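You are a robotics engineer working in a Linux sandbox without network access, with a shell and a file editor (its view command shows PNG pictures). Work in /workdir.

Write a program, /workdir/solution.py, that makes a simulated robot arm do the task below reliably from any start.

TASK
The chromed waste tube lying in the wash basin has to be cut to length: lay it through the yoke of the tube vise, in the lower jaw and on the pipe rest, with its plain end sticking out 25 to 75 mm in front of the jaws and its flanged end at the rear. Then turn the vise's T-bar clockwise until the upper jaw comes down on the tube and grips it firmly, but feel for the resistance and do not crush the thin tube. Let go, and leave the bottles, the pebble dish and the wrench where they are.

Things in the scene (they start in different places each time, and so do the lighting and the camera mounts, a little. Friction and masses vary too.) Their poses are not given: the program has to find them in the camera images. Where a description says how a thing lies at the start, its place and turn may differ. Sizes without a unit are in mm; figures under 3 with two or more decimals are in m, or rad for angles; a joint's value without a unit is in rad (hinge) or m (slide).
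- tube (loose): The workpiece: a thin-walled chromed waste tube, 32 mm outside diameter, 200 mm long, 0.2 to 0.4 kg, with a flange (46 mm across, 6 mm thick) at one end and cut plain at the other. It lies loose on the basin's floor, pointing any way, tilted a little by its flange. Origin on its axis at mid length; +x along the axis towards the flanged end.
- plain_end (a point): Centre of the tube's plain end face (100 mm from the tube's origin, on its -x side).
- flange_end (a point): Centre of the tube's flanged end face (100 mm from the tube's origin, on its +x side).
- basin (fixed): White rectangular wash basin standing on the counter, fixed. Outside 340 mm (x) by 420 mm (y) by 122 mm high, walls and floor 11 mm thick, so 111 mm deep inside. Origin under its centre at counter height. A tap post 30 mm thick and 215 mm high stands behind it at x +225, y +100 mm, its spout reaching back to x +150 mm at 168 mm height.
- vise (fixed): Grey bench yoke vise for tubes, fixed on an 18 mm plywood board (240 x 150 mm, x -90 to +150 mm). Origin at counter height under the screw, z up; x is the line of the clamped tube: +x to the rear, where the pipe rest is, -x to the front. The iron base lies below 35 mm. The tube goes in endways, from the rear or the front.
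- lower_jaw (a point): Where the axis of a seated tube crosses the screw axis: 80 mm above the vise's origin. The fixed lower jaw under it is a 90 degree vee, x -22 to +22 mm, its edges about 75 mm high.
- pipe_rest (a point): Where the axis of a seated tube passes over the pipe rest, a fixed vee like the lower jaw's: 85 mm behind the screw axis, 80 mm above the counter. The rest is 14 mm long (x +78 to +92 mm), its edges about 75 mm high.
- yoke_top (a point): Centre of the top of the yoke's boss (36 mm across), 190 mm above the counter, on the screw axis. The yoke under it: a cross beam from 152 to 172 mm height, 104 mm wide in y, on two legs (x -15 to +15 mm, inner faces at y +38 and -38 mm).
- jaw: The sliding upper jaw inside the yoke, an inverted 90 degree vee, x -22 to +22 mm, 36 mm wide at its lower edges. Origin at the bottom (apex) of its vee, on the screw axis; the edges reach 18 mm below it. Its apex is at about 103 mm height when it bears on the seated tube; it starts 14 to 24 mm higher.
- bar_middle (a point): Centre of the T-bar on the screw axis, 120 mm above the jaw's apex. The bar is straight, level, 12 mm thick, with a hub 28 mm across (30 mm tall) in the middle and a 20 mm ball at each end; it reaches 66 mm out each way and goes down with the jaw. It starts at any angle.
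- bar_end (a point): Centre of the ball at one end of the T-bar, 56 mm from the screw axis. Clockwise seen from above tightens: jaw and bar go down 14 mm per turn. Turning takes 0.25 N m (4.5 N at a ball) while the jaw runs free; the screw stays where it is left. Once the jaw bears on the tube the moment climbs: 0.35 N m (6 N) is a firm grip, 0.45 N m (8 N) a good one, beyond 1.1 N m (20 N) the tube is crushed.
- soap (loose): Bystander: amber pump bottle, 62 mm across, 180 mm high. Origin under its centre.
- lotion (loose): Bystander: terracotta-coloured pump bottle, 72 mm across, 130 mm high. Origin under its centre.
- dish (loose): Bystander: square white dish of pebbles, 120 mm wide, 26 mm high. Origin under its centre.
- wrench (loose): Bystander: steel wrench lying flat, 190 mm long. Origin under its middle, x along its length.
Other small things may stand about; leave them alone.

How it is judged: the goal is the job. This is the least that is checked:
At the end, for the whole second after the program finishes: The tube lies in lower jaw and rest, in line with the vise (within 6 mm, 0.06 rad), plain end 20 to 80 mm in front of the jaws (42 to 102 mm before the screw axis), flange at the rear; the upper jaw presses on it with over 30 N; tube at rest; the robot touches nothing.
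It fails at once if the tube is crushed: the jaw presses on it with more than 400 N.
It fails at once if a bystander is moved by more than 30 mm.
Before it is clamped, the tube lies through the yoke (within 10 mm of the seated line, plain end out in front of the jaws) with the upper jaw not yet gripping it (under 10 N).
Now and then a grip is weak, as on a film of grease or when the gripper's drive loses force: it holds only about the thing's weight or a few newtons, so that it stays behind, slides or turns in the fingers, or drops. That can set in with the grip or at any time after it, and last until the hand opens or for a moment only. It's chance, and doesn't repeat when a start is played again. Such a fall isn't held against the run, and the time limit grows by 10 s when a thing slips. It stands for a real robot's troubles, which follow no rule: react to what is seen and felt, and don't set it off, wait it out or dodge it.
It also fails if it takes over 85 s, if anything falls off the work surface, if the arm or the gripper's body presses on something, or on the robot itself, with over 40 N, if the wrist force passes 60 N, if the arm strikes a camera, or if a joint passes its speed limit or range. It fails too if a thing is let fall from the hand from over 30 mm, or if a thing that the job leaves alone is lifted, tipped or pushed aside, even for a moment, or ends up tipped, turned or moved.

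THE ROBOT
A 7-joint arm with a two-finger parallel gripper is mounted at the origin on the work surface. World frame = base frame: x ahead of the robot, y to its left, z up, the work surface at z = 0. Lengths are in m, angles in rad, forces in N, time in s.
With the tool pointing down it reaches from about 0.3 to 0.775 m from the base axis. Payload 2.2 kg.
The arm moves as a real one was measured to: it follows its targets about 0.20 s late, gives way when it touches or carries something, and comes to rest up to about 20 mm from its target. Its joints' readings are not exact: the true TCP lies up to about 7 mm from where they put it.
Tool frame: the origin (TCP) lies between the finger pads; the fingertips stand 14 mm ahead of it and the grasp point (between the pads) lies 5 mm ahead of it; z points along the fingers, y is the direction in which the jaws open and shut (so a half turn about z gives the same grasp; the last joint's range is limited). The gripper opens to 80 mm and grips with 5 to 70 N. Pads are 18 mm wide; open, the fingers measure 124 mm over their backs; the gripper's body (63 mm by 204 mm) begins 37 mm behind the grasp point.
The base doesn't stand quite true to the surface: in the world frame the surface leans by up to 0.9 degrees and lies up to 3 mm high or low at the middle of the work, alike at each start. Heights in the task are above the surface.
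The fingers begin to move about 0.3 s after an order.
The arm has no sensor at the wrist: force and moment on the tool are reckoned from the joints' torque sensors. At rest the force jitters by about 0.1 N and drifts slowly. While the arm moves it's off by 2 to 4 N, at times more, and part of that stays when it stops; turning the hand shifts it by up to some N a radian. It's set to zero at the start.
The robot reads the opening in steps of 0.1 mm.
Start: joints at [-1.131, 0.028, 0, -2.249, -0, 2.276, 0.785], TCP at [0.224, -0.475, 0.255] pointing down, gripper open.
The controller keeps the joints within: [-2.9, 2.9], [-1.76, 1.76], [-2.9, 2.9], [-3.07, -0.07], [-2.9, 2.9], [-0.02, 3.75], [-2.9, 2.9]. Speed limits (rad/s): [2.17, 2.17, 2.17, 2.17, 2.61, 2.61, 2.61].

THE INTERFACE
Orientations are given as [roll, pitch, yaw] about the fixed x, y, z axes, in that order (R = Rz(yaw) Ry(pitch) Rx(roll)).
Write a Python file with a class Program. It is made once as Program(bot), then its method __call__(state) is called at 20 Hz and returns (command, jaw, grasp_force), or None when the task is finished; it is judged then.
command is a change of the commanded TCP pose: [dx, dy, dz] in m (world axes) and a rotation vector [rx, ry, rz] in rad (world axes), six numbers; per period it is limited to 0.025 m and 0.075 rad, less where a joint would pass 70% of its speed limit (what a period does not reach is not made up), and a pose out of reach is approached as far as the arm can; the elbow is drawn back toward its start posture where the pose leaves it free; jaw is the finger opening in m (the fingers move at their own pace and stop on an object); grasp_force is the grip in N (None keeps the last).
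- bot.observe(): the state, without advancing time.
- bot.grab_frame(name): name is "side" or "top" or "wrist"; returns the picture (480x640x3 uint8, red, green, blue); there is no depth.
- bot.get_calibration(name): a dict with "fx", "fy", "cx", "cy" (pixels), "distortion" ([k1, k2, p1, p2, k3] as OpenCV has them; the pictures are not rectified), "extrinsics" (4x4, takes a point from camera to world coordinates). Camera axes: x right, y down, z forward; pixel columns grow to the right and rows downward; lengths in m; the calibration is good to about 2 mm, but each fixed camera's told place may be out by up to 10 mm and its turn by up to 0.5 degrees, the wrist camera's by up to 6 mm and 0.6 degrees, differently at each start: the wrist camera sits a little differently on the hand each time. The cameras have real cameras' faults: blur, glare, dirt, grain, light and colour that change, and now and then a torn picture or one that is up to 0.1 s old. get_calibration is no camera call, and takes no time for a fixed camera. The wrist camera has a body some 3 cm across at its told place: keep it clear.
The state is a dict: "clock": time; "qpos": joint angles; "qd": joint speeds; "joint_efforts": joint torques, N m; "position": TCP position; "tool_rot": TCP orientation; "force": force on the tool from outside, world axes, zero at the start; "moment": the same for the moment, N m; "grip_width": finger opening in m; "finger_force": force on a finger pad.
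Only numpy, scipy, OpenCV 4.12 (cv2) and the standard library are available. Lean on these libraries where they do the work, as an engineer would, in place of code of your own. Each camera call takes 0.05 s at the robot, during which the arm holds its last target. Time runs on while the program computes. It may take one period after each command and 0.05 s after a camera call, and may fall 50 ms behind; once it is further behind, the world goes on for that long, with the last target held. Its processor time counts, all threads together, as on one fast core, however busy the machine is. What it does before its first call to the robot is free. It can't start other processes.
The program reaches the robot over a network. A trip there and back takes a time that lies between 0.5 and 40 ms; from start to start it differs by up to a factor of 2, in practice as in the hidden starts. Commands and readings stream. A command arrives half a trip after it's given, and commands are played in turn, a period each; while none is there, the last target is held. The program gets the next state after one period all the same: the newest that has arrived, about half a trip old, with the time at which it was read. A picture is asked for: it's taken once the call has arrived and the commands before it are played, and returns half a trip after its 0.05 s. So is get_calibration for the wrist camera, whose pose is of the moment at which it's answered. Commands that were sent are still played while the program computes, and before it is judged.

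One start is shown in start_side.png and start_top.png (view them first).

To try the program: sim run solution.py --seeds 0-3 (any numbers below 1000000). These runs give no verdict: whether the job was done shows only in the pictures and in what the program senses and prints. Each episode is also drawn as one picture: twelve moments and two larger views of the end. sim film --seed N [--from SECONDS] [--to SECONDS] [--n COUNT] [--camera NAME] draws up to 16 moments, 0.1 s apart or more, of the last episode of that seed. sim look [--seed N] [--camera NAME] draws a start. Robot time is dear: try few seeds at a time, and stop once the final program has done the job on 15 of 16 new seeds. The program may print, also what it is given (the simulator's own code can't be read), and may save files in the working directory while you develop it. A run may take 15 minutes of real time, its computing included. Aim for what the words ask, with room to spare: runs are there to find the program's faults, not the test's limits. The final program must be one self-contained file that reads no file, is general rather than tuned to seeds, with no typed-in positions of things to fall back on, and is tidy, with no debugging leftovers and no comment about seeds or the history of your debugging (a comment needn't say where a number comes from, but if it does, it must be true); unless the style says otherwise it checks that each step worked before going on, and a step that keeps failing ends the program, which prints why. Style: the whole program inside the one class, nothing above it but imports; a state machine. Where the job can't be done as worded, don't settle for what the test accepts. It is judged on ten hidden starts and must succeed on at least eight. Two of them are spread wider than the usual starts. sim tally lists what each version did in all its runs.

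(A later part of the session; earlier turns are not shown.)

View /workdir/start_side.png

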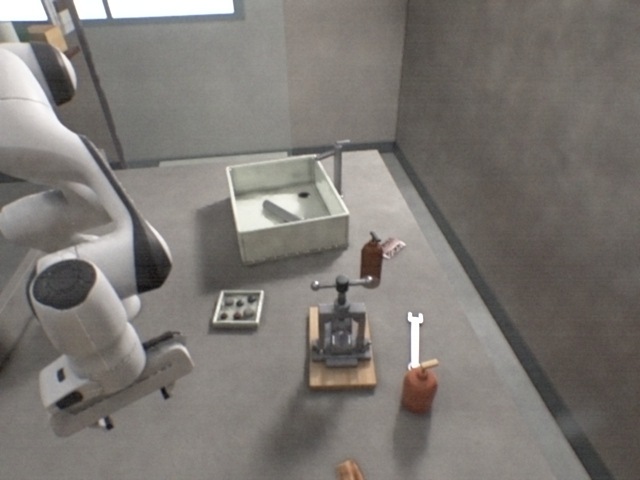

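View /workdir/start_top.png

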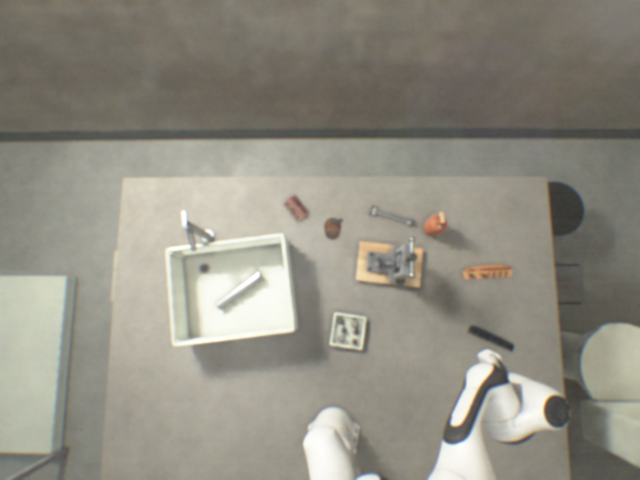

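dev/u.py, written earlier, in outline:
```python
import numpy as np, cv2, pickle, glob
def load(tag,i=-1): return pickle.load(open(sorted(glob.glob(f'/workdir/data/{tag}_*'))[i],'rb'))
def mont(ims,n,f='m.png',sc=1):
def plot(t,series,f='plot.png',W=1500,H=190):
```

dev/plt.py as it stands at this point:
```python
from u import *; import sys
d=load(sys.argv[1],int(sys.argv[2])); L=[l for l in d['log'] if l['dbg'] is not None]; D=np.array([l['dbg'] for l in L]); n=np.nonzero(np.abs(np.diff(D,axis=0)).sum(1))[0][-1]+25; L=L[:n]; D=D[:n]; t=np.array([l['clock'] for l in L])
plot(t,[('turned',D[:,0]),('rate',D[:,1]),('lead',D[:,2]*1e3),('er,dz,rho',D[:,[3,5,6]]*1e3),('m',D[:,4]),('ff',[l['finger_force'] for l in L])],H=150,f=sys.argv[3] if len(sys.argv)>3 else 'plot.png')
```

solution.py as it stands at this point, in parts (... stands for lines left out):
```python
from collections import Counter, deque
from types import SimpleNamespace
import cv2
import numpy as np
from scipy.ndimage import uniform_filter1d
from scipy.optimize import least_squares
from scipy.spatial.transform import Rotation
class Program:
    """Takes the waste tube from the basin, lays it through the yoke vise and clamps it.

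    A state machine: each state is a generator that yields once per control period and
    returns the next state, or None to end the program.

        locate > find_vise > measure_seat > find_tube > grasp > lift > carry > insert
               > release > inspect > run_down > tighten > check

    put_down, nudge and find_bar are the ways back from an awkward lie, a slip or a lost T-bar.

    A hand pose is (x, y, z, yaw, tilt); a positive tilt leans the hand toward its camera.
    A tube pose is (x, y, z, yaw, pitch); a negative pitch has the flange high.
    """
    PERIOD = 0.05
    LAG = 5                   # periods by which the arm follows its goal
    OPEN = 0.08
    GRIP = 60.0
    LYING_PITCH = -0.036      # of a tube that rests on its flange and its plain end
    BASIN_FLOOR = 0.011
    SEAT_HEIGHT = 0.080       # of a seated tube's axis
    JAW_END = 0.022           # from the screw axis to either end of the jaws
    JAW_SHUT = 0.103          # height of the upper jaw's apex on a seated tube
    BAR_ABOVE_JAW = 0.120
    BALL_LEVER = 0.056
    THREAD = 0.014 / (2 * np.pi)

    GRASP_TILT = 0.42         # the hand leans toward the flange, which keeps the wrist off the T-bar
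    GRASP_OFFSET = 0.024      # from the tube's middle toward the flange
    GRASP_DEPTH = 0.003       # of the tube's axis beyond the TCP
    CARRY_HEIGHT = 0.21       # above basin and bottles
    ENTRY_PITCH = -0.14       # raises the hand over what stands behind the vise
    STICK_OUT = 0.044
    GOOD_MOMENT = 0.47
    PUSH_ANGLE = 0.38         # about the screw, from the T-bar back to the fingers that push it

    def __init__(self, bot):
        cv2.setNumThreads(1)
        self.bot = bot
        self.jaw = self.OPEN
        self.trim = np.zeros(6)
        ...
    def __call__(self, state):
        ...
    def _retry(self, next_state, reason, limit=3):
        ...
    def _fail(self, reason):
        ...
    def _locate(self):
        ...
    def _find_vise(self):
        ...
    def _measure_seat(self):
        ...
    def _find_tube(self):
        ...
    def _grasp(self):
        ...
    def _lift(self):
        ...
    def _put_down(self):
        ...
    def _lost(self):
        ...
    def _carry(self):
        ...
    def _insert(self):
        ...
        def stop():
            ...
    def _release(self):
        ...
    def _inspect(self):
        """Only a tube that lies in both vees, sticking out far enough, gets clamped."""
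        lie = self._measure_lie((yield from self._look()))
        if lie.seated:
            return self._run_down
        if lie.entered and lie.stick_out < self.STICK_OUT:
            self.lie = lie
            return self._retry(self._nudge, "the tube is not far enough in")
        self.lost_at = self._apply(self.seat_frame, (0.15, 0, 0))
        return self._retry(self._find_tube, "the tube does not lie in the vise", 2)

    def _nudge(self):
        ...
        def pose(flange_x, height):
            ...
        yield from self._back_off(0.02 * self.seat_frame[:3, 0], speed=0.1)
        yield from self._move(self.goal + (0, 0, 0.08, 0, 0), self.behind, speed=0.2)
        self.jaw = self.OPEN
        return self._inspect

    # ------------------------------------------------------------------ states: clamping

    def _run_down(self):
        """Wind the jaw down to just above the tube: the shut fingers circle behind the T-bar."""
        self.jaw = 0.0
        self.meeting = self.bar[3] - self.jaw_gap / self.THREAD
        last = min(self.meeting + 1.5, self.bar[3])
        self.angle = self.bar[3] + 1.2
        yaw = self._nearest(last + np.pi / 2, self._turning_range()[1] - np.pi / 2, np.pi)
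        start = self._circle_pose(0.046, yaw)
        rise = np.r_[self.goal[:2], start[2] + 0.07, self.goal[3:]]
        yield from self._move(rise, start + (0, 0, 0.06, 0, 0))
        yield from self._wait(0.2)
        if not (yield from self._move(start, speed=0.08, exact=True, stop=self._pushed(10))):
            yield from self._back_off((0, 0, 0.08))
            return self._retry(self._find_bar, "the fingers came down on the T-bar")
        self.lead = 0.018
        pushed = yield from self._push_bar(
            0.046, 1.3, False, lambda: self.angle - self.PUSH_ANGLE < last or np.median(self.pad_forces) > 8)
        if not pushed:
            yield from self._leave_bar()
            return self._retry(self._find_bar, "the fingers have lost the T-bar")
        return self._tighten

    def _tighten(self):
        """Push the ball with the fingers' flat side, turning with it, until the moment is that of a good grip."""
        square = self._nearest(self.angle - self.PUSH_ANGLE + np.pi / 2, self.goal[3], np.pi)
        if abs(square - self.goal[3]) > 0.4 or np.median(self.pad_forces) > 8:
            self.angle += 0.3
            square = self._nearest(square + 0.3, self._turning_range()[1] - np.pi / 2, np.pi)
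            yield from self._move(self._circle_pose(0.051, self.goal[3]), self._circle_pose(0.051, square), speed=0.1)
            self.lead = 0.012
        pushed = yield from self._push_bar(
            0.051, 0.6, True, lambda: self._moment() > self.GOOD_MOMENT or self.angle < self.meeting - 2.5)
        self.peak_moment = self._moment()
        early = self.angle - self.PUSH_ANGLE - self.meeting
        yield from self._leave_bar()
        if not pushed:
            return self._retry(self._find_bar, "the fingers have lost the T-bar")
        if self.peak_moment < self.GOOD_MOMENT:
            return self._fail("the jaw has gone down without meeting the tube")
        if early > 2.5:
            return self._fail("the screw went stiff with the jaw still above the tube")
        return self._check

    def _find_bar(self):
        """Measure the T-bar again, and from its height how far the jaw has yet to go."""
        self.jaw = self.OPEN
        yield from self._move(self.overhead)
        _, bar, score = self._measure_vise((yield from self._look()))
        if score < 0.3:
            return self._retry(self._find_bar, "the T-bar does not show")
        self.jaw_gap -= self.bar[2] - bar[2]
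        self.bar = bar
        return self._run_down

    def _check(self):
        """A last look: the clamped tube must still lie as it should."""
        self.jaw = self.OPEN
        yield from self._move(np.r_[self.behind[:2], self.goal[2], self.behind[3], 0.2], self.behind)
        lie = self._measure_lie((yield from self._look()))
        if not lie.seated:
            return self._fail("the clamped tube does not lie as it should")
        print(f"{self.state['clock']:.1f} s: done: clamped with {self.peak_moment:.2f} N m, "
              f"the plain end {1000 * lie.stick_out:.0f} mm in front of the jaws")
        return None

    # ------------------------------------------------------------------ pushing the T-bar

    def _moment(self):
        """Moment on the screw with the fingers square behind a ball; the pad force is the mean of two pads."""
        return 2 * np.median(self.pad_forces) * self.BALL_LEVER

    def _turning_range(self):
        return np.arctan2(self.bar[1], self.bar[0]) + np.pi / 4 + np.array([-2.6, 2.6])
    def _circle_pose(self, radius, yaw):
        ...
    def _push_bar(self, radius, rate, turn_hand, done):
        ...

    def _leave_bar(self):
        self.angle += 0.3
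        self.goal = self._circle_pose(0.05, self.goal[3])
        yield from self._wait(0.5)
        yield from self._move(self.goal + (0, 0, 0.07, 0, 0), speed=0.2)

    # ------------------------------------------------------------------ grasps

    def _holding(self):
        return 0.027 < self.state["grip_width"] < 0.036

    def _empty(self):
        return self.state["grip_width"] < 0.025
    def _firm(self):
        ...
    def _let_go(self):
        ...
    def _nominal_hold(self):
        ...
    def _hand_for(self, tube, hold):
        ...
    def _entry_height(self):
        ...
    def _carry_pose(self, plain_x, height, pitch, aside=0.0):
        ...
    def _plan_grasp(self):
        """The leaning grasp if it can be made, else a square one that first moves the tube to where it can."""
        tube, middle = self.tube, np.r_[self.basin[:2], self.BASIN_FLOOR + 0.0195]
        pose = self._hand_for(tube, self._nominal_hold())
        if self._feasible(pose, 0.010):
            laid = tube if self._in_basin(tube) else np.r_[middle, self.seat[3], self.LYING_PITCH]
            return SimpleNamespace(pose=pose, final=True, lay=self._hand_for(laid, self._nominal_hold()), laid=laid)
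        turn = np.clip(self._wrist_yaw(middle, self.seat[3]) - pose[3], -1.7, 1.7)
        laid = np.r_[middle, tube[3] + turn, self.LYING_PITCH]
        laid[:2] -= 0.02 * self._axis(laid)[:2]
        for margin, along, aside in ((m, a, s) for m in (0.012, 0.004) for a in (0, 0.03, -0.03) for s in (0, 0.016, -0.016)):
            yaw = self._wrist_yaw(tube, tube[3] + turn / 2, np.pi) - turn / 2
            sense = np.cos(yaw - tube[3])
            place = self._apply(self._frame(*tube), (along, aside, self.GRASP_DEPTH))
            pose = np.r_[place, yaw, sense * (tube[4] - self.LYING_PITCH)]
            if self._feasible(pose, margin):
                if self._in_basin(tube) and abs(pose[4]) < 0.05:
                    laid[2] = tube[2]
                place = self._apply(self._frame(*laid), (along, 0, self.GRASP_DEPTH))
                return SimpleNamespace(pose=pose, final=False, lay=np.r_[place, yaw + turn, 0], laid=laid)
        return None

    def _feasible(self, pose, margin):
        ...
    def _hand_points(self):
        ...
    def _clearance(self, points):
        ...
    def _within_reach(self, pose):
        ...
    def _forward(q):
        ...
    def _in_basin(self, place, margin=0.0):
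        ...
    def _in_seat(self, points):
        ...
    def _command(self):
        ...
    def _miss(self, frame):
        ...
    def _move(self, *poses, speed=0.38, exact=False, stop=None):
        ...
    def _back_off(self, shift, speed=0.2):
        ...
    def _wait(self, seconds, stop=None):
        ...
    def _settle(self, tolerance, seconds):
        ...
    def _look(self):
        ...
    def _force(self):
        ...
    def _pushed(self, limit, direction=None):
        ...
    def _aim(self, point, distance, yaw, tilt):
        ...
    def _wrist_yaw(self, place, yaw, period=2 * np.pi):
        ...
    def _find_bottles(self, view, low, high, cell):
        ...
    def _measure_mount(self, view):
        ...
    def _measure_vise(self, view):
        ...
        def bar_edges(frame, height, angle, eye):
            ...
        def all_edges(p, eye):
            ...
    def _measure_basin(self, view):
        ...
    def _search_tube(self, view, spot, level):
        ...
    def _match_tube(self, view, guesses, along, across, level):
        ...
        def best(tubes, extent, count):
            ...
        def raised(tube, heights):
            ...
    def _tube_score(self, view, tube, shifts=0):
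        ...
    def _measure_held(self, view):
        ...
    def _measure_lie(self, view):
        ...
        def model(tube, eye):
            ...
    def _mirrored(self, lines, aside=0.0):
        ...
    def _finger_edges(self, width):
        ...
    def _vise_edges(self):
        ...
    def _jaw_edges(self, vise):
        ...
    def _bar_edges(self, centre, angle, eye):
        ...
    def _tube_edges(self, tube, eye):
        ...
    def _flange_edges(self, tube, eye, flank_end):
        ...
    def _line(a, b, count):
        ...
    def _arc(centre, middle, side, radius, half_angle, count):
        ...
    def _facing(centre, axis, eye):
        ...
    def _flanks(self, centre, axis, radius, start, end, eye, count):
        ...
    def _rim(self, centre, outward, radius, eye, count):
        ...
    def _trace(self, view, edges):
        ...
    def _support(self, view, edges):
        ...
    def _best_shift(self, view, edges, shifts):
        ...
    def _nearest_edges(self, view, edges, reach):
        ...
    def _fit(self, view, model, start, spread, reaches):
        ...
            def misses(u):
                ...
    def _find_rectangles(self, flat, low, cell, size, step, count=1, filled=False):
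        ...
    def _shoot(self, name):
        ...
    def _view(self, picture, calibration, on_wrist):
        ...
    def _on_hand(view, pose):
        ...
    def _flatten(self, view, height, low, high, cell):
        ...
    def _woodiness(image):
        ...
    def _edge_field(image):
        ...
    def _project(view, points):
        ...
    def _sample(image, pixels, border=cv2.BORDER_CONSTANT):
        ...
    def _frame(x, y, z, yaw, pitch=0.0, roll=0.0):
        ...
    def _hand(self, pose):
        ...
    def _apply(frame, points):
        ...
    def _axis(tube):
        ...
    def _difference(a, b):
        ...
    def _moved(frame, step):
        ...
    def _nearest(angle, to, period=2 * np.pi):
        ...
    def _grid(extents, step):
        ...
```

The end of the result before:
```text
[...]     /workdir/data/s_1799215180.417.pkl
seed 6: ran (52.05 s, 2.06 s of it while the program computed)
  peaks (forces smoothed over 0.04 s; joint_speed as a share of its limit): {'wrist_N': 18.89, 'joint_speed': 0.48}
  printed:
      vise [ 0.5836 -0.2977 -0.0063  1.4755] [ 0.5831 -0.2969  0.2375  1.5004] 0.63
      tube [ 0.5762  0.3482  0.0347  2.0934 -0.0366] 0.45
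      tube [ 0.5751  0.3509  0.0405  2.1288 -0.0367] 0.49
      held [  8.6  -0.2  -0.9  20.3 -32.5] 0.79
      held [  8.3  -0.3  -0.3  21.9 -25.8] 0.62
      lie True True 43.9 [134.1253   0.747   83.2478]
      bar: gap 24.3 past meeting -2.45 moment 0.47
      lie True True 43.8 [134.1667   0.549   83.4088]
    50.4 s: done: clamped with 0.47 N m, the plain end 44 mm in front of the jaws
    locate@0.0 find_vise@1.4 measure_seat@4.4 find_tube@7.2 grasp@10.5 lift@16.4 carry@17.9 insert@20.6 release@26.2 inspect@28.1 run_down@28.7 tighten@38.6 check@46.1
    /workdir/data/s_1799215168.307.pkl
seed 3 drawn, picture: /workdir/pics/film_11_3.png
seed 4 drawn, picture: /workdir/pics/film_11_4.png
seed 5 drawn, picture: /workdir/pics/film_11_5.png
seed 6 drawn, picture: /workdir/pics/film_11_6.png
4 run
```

```bash
cd /workdir/dev; cat > plt.py <<'E'
from u import *; import sys
def go(d,f):
    L=[l for l in d['log'] if l['stage'] in('_run_down','_tighten')][40:]; g=lambda k:np.array([l[k] for l in L]); t=g('clock'); b=d['bar']; r=g('position')-b[:3]
    yaw=np.unwrap(g('tool_rot')[:,2]); rel=(yaw-g('angle')+.38-np.pi/2+np.pi/2)%np.pi-np.pi/2; F=g('force')-g('force')[20:30].mean(0)
    plot(t,[('left',g('angle')-.38-b[3]+d['gap']/.014*2*np.pi),('rel yaw',rel),('lead',g('lead')*1e3),('radius',np.hypot(r[:,0],r[:,1])*1e3),('z',r[:,2]*1e3),('ff',g('finger_force')),('F',F)],H=130,f=f)
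for n,f in zip(sys.argv[1:],['plot.png','plot2.png']): go(pickle.load(open(glob.glob(f'../data/*{n}*')[0],'rb')),f)
E
python3 plt.py 167.648 168.307
```

View /workdir/plot.png

View /workdir/plot2.png

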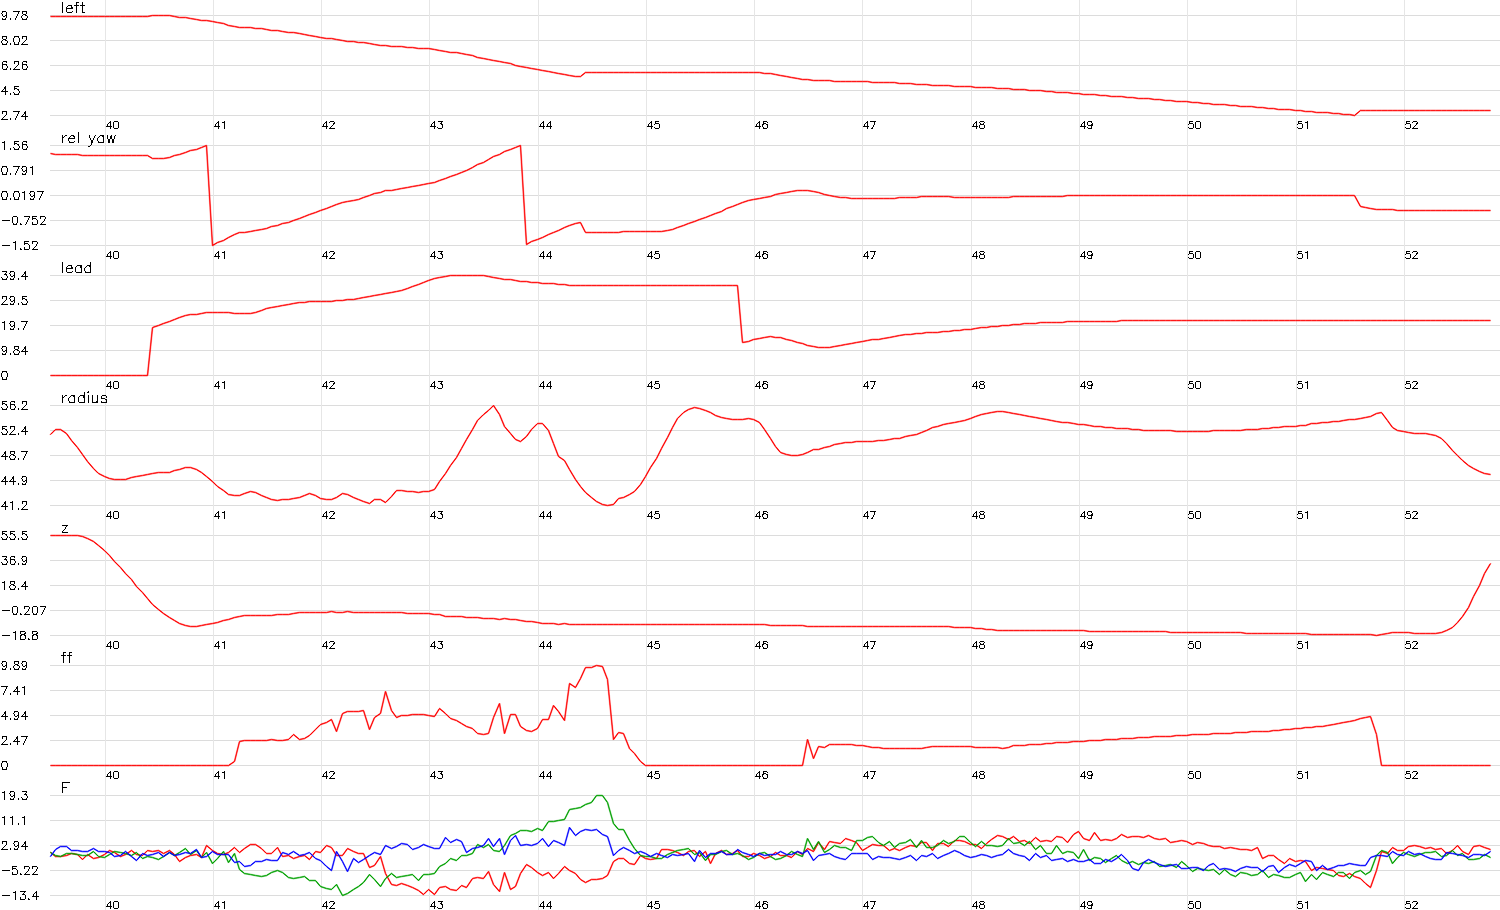

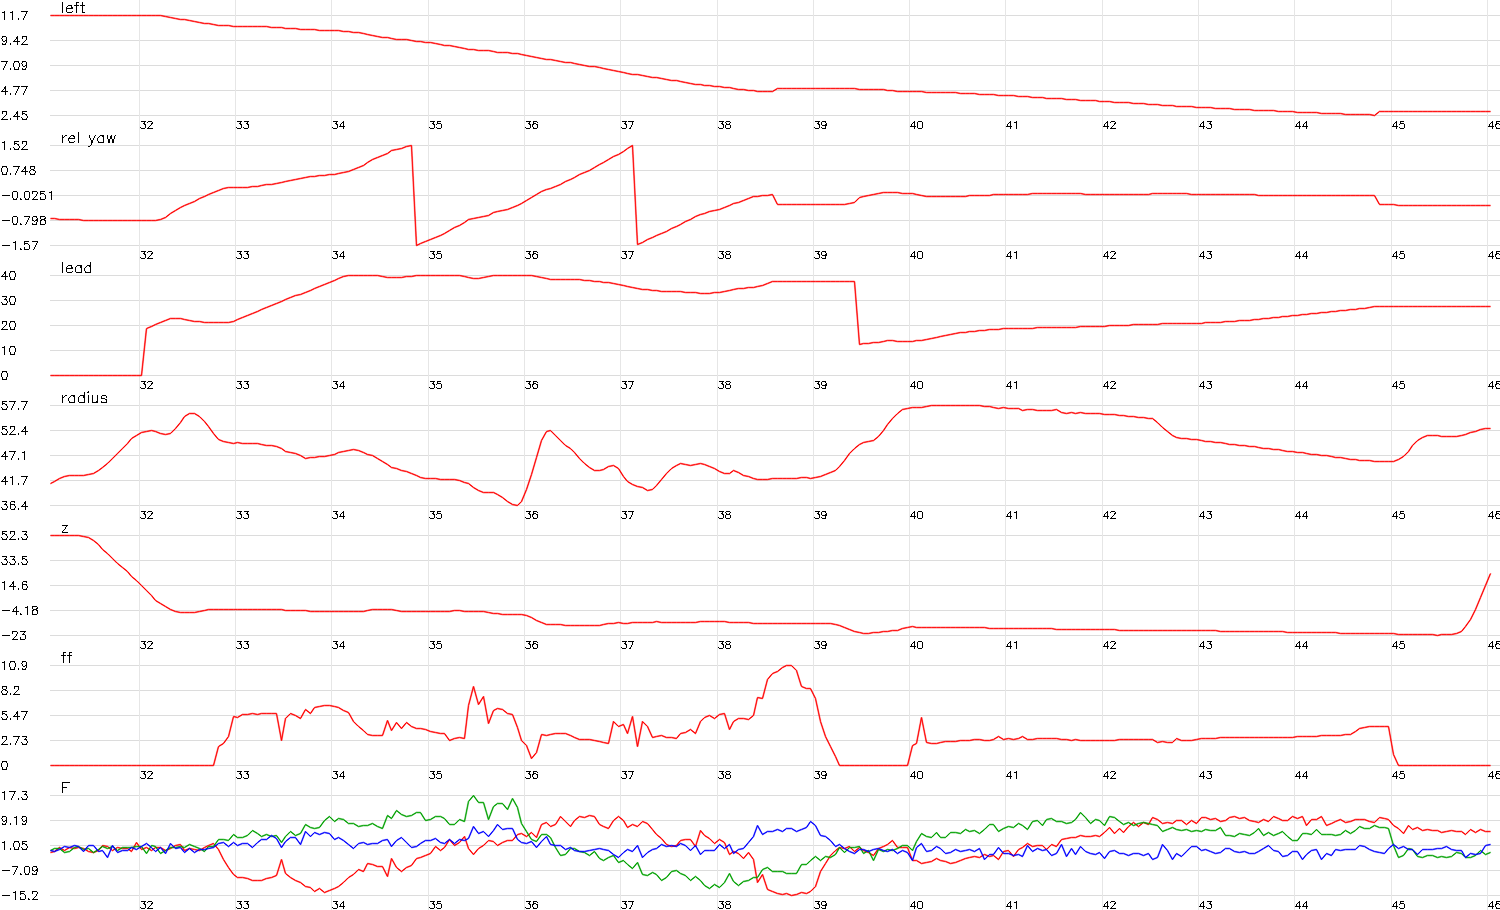

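```bash
cd /workdir; python3 - <<'E'
s=open('solution.py').read()
def rep(a,b):
    global s
    assert s.count(a)==1,(s.count(a),a); s=s.replace(a,b)
a=s.index("    def _run_down(self):"); b=s.index("    def _check(self):")
s=s[:a]+'''    # The open fingers stand on either side of the hub and push both arms of the T-bar as the wrist
    # turns. That is a pure couple, which the soft arm does not give way to and the last joint feels.

    def _reach_bar(self):
        """Bring the open fingers above the T-bar, the wrist wound back."""
        self.jaw = self.STRADDLE
        above = self._bar_pose(self._stroke_start(), 0.035)
        yield from self._move(np.r_[self.goal[:2], above[2] + 0.03, self.goal[3:]], above)
        yield from self._wait(0.25)
        yield from self._settle(0.002, 0.8)
        self.idle_moment = None
        return self._straddle

    def _wind_back(self):
        """Hop back over the bar by half a turn, and note the moment reading that goes with each yaw."""
        yaw, start, readings = self.goal[3], self._stroke_start(), []

        def note():
            readings.append((self._yaw(), self.state["moment"][2]))

        path = self.goal + (0, 0, 0, 0.3, 0), self._bar_pose(yaw + 1.3, 0.03), self._bar_pose(start, 0.03)
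        yield from self._move(*path, exact=True, stop=note)
        yield from self._wait(0.1, stop=note)
        self.idle_moment = np.polynomial.Polynomial.fit(*np.transpose(readings[10:]), 3)
        return self._straddle

    def _straddle(self):
        """Lower the fingers beside the bar's two arms."""
        if not (yield from self._move(self._bar_pose(self.goal[3]), speed=0.08, stop=lambda: self.state["finger_force"] > 3)):
            yield from self._back_off((0, 0, 0.05))
            return self._retry(self._find_bar, "the fingers came down on the T-bar")
        return self._stroke

    def _stroke(self):
        """Turn clockwise until the wrist runs out or the moment is that of a good grip; slowly near the tube."""
        moments, rate, touched = deque([0.0] * 4, maxlen=4), 0.0, self._yaw()
        lowest = self._turning_range()[0]
        while True:
            yaw = self._yaw()
            if self.state["finger_force"] > 0.3:
                touched = yaw
                self._bar_turned_to(self._nearest(yaw + np.pi / 2 - self.PUSH_ANGLE, self.bar[3], np.pi))
            left = self.jaw_gap / self.THREAD
            if self.idle_moment is not None:
                moments.append(self.state["moment"][2] - self.idle_moment(yaw))
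            self.moment = np.mean(moments)
            self.dbg = self.moment, left
            if self.moment > self.GOOD_MOMENT or np.median(self.pad_forces) > 14:
                break
            if touched - yaw > 1.0:
                yield from self._leave_bar()
                return self._retry(self._find_bar, "the fingers have lost the T-bar")
            if left < -3:
                yield from self._leave_bar()
                return self._fail("the jaw has gone down without meeting the tube")
            if self.goal[3] <= lowest and abs(yaw - lowest) < 0.05 or self.idle_moment is None and left < 2 and self.goal[3] < lowest + 1.5:
                return self._wind_back
            rate = min(rate + 0.25, np.clip(1.6 * (left - 0.9), 0.35, 1.4), 0.3 + 5 * (self.goal[3] - lowest))
            self.goal = self._bar_pose(max(self.goal[3] - rate * self.PERIOD, lowest))
            yield
        yield from self._leave_bar()
        if left > 2 or self.moment < self.GOOD_MOMENT:
            return self._fail("the screw went stiff, but not as it does on the tube")
        return self._check

    def _find_bar(self):
        """Measure the T-bar again, and from its height how far the jaw has yet to go."""
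        self.jaw = self.OPEN
        yield from self._move(self.goal + (0, 0, 0.03, 0, 0), self.overhead)
        _, bar, score = self._measure_vise((yield from self._look()))
        if score < 0.3:
            return self._retry(self._find_bar, "the T-bar does not show")
        self.jaw_gap -= self.bar[2] - bar[2]
        self.bar, self.jaw = bar, self.STRADDLE
        yield from self._move(self._bar_pose(self._turning_range()[0], 0.04))
        return self._wind_back

'''+s[b:]
a=s.index("    def _moment(self):"); b=s.index("    # ------------------------------------------------------------------ grasps")
s=s[:a]+'''    def _yaw(self):
        return self._nearest(self.state["tool_rot"][2], self.goal[3])

    def _turning_range(self):
        return np.arctan2(self.bar[1], self.bar[0]) + np.pi / 4 + np.array([-2.65, 2.65])

    def _stroke_start(self):
        """The farthest wound-back yaw at which the fingers come down a little behind the bar."""
        return self._nearest(self.bar[3] + self.PUSH_ANGLE + 0.35 - np.pi / 2, self._turning_range()[1] - np.pi / 2, np.pi)

    def _bar_pose(self, yaw, above=0.0):
        return np.r_[self.bar[:3] + (0, 0, above - 0.002), yaw, 0]

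    def _bar_turned_to(self, angle):
        turned = max(self.bar[3] - angle, 0)
        self.bar[2:] -= turned * self.THREAD, turned
        self.jaw_gap -= turned * self.THREAD

    def _leave_bar(self):
        self.goal = self._bar_pose(self._yaw() + 0.1)
        yield from self._move(self.goal + (0, 0, 0, 0.2, 0), self.goal + (0, 0, 0.06, 0.2, 0), speed=0.2)

'''+s[b:]
rep("pushing the T-bar","turning the T-bar")
rep("            return self._run_down\n","            return self._reach_bar\n")
rep("inspect > run_down > tighten > check","inspect > reach_bar > straddle > stroke (> wind_back > straddle ...) > check")
rep("self.peak_moment","self.moment")
rep("    PUSH_ANGLE = 0.38         # about the screw, from the T-bar back to the fingers that push it","    STRADDLE = 0.068          # finger opening for turning the T-bar\n    PUSH_ANGLE = 0.43         # between the bar and the line through the fingers that push it")
rep("""        turn = np.clip(self._wrist_yaw(middle, self.seat[3]) - pose[3], -1.7, 1.7)
        laid = np.r_[middle, tube[3] + turn, self.LYING_PITCH]
        laid[:2] -= 0.02 * self._axis(laid)[:2]
""","""        wanted = self._nearest(self.seat[3], tube[3]) - tube[3]
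        for turn in np.clip((wanted, wanted - np.sign(wanted) * 2 * np.pi, wanted), -2.0, 2.0):
            laid = np.r_[middle, tube[3] + turn, self.LYING_PITCH]
            laid[:2] -= 0.025 * self._axis(laid)[:2]
            if self._feasible(self._hand_for(laid, self._nominal_hold()), 0.018):
                break
""")
rep("    GOOD_MOMENT = 0.47","    GOOD_MOMENT = 0.55")
open('solution.py','w').write(s)
h=open('dev/hook.txt').read()
h=h.replace("'  bar: gap %.1f past meeting %.2f moment %.2f' % (s.jaw_gap * 1e3, s.meeting - s.angle + s.PUSH_ANGLE, s._moment())","'  bar: left %.2f rad, moment %.2f ff %.1f' % (s.jaw_gap / s.THREAD, s.moment, np.median(s.pad_forces))").replace("angle=getattr(s, 'angle', 0), lead=getattr(s, 'lead', 0)","m=getattr(s, 'moment', 0), left=getattr(s, 'jaw_gap', 0) / s.THREAD")
open('dev/hook.txt','w').write(h)
E
cat solution.py dev/hook.txt > dev/run.py; sim run dev/run.py --seeds 6-7; cd dev
cat > plt.py <<'E'
from u import *; import sys
def go(d,f):
    L=[l for l in d['log'] if l['stage'] in('_straddle','_stroke','_wind_back')]; g=lambda k:np.array([l[k] for l in L]); t=g('clock'); b=d['bar']; r=g('position')-g('goal')[:,:3]
    plot(t,[('left',g('left')),('q7',g('qpos')[:,6]),('pos err',r*1e3),('Mz',g('moment')[:,2]),('m',g('m')),('ff',g('finger_force')),('F',g('force'))],H=140,f=f)
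for n,f in zip(sys.argv[1:],['plot.png','plot2.png']): go(load('s',int(n)) if n[0]=='-' else pickle.load(open(glob.glob(f'../data/*{n}*')[0],'rb')),f)
E
python3 plt.py -1 -2
```

View /workdir/plot.png

View /workdir/plot2.png

```text
seed 6: ran (60.72 s, 2.46 s of it while the program computed)
  peaks (forces smoothed over 0.04 s; joint_speed as a share of its limit): {'wrist_N': 7.22, 'joint_speed': 0.51}
  printed:
      vise [ 0.5837 -0.2979 -0.0062  1.4759] [ 0.5831 -0.2972  0.2372  1.5012] 0.62
      tube [ 0.5694  0.3437  0.0338 -0.966  -0.035 ] 0.45
      tube [ 0.5747  0.3552  0.0366 -0.9849 -0.0352] 0.45
    21.7 s: the tube has been laid down to be taken afresh; trying again
      tube [ 0.5535  0.3552  0.0401  0.9977 -0.0345] 0.57
      held [ 5.3 -1.2 -1.4  1.1 -1.6] 0.29
    28.1 s: the tube has slipped in the fingers; trying again
    32.0 s: the tube has been laid down to be taken afresh; trying again
      tube [ 0.5567  0.3535  0.0401  0.9965 -0.0321] 0.54
      held [  6.9  -0.9 -11.1  -5.7 -94.6] 0.31
    38.4 s: the tube has slipped in the fingers; trying again
    42.3 s: the tube has been laid down to be taken afresh; trying again
      tube [ 0.5581  0.3524  0.0398  0.9901 -0.0299] 0.56
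      held [  6.5  -0.7  -9.9 -10.9 -74.8] 0.3
    48.7 s: the tube has slipped in the fingers; trying again
    52.6 s: the tube has been laid down to be taken afresh; trying again
      tube [ 0.5596  0.3519  0.0397  0.9889 -0.0279] 0.56
      held [ 3.5 -1.2 -1.9 -0.7 -6. ] 0.31
    59.0 s: giving up: the tube has slipped in the fingers
    locate@0.0 find_vise@1.4 measure_seat@4.3 find_tube@7.2 grasp@10.5 put_down@17.4 grasp@21.7 lift@26.7 put_down@28.1 grasp@32.0 lift@37.0 put_down@38.4 grasp@42.3 lift@47.3 put_down@48.7 grasp@52.6 lift@57.6
    /workdir/data/s_1799215345.676.pkl
seed 7: stopped at 85.00 s: out of time (85.0 s, 1.84 s of it while the program computed)
  peaks (forces smoothed over 0.04 s; joint_speed as a share of its limit): {'wrist_N': 9.57, 'joint_speed': 0.57}
  printed:
      vise [ 0.5855 -0.2852 -0.0072  1.3988] [ 0.5868 -0.2839  0.2366  0.2503] 0.75
      tube [ 0.5096  0.3188  0.0348 -1.4474 -0.0364] 0.66
      tube [ 0.5075  0.3221  0.0337 -1.4432 -0.0351] 0.72
      held [  3.   -0.3   2.1  19.1 -28.3] 0.78
      held [  2.9  -0.    2.1  17.6 -27.4] 0.78
      lie True True 46.2 [131.8201   1.1442  83.1269]
    locate@0.0 find_vise@1.3 measure_seat@4.3 find_tube@7.0 grasp@9.8 lift@16.8 carry@18.5 insert@22.8 release@28.8 inspect@30.9 reach_bar@31.4 straddle@34.4 stroke@35.0 wind_back@39.0 straddle@42.1 stroke@42.6
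    /workdir/data/s_1799215367.589.pkl
seed 6 drawn, picture: /workdir/pics/film_13_6.png
seed 7 drawn, picture: /workdir/pics/film_13_7.png
2 run
Traceback (most recent call last):
  File "/workdir/dev/plt.py", line 5, in <module>
    for n,f in zip(sys.argv[1:],['plot.png','plot2.png']): go(load('s',int(n)) if n[0]=='-' else pickle.load(open(glob.glob(f'../data/*{n}*')[0],'rb')),f)
                                                           ~~^^^^^^^^^^^^^^^^^^^^^^^^^^^^^^^^^^^^^^^^^^^^^^^^^^^^^^^^^^^^^^^^^^^^^^^^^^^^^^^^^^^^^^^^^^^^^
  File "/workdir/dev/plt.py", line 3, in go
    L=[l for l in d['log'] if l['stage'] in('_straddle','_stroke','_wind_back')]; g=lambda k:np.array([l[k] for l in L]); t=g('clock'); b=d['bar']; r=g('position')-g('goal')[:,:3]
                                                                                                                                                                    ~~~~~~~~~^^^^^^
IndexError: too many indices for array: array is 1-dimensional, but 2 were indexed
```

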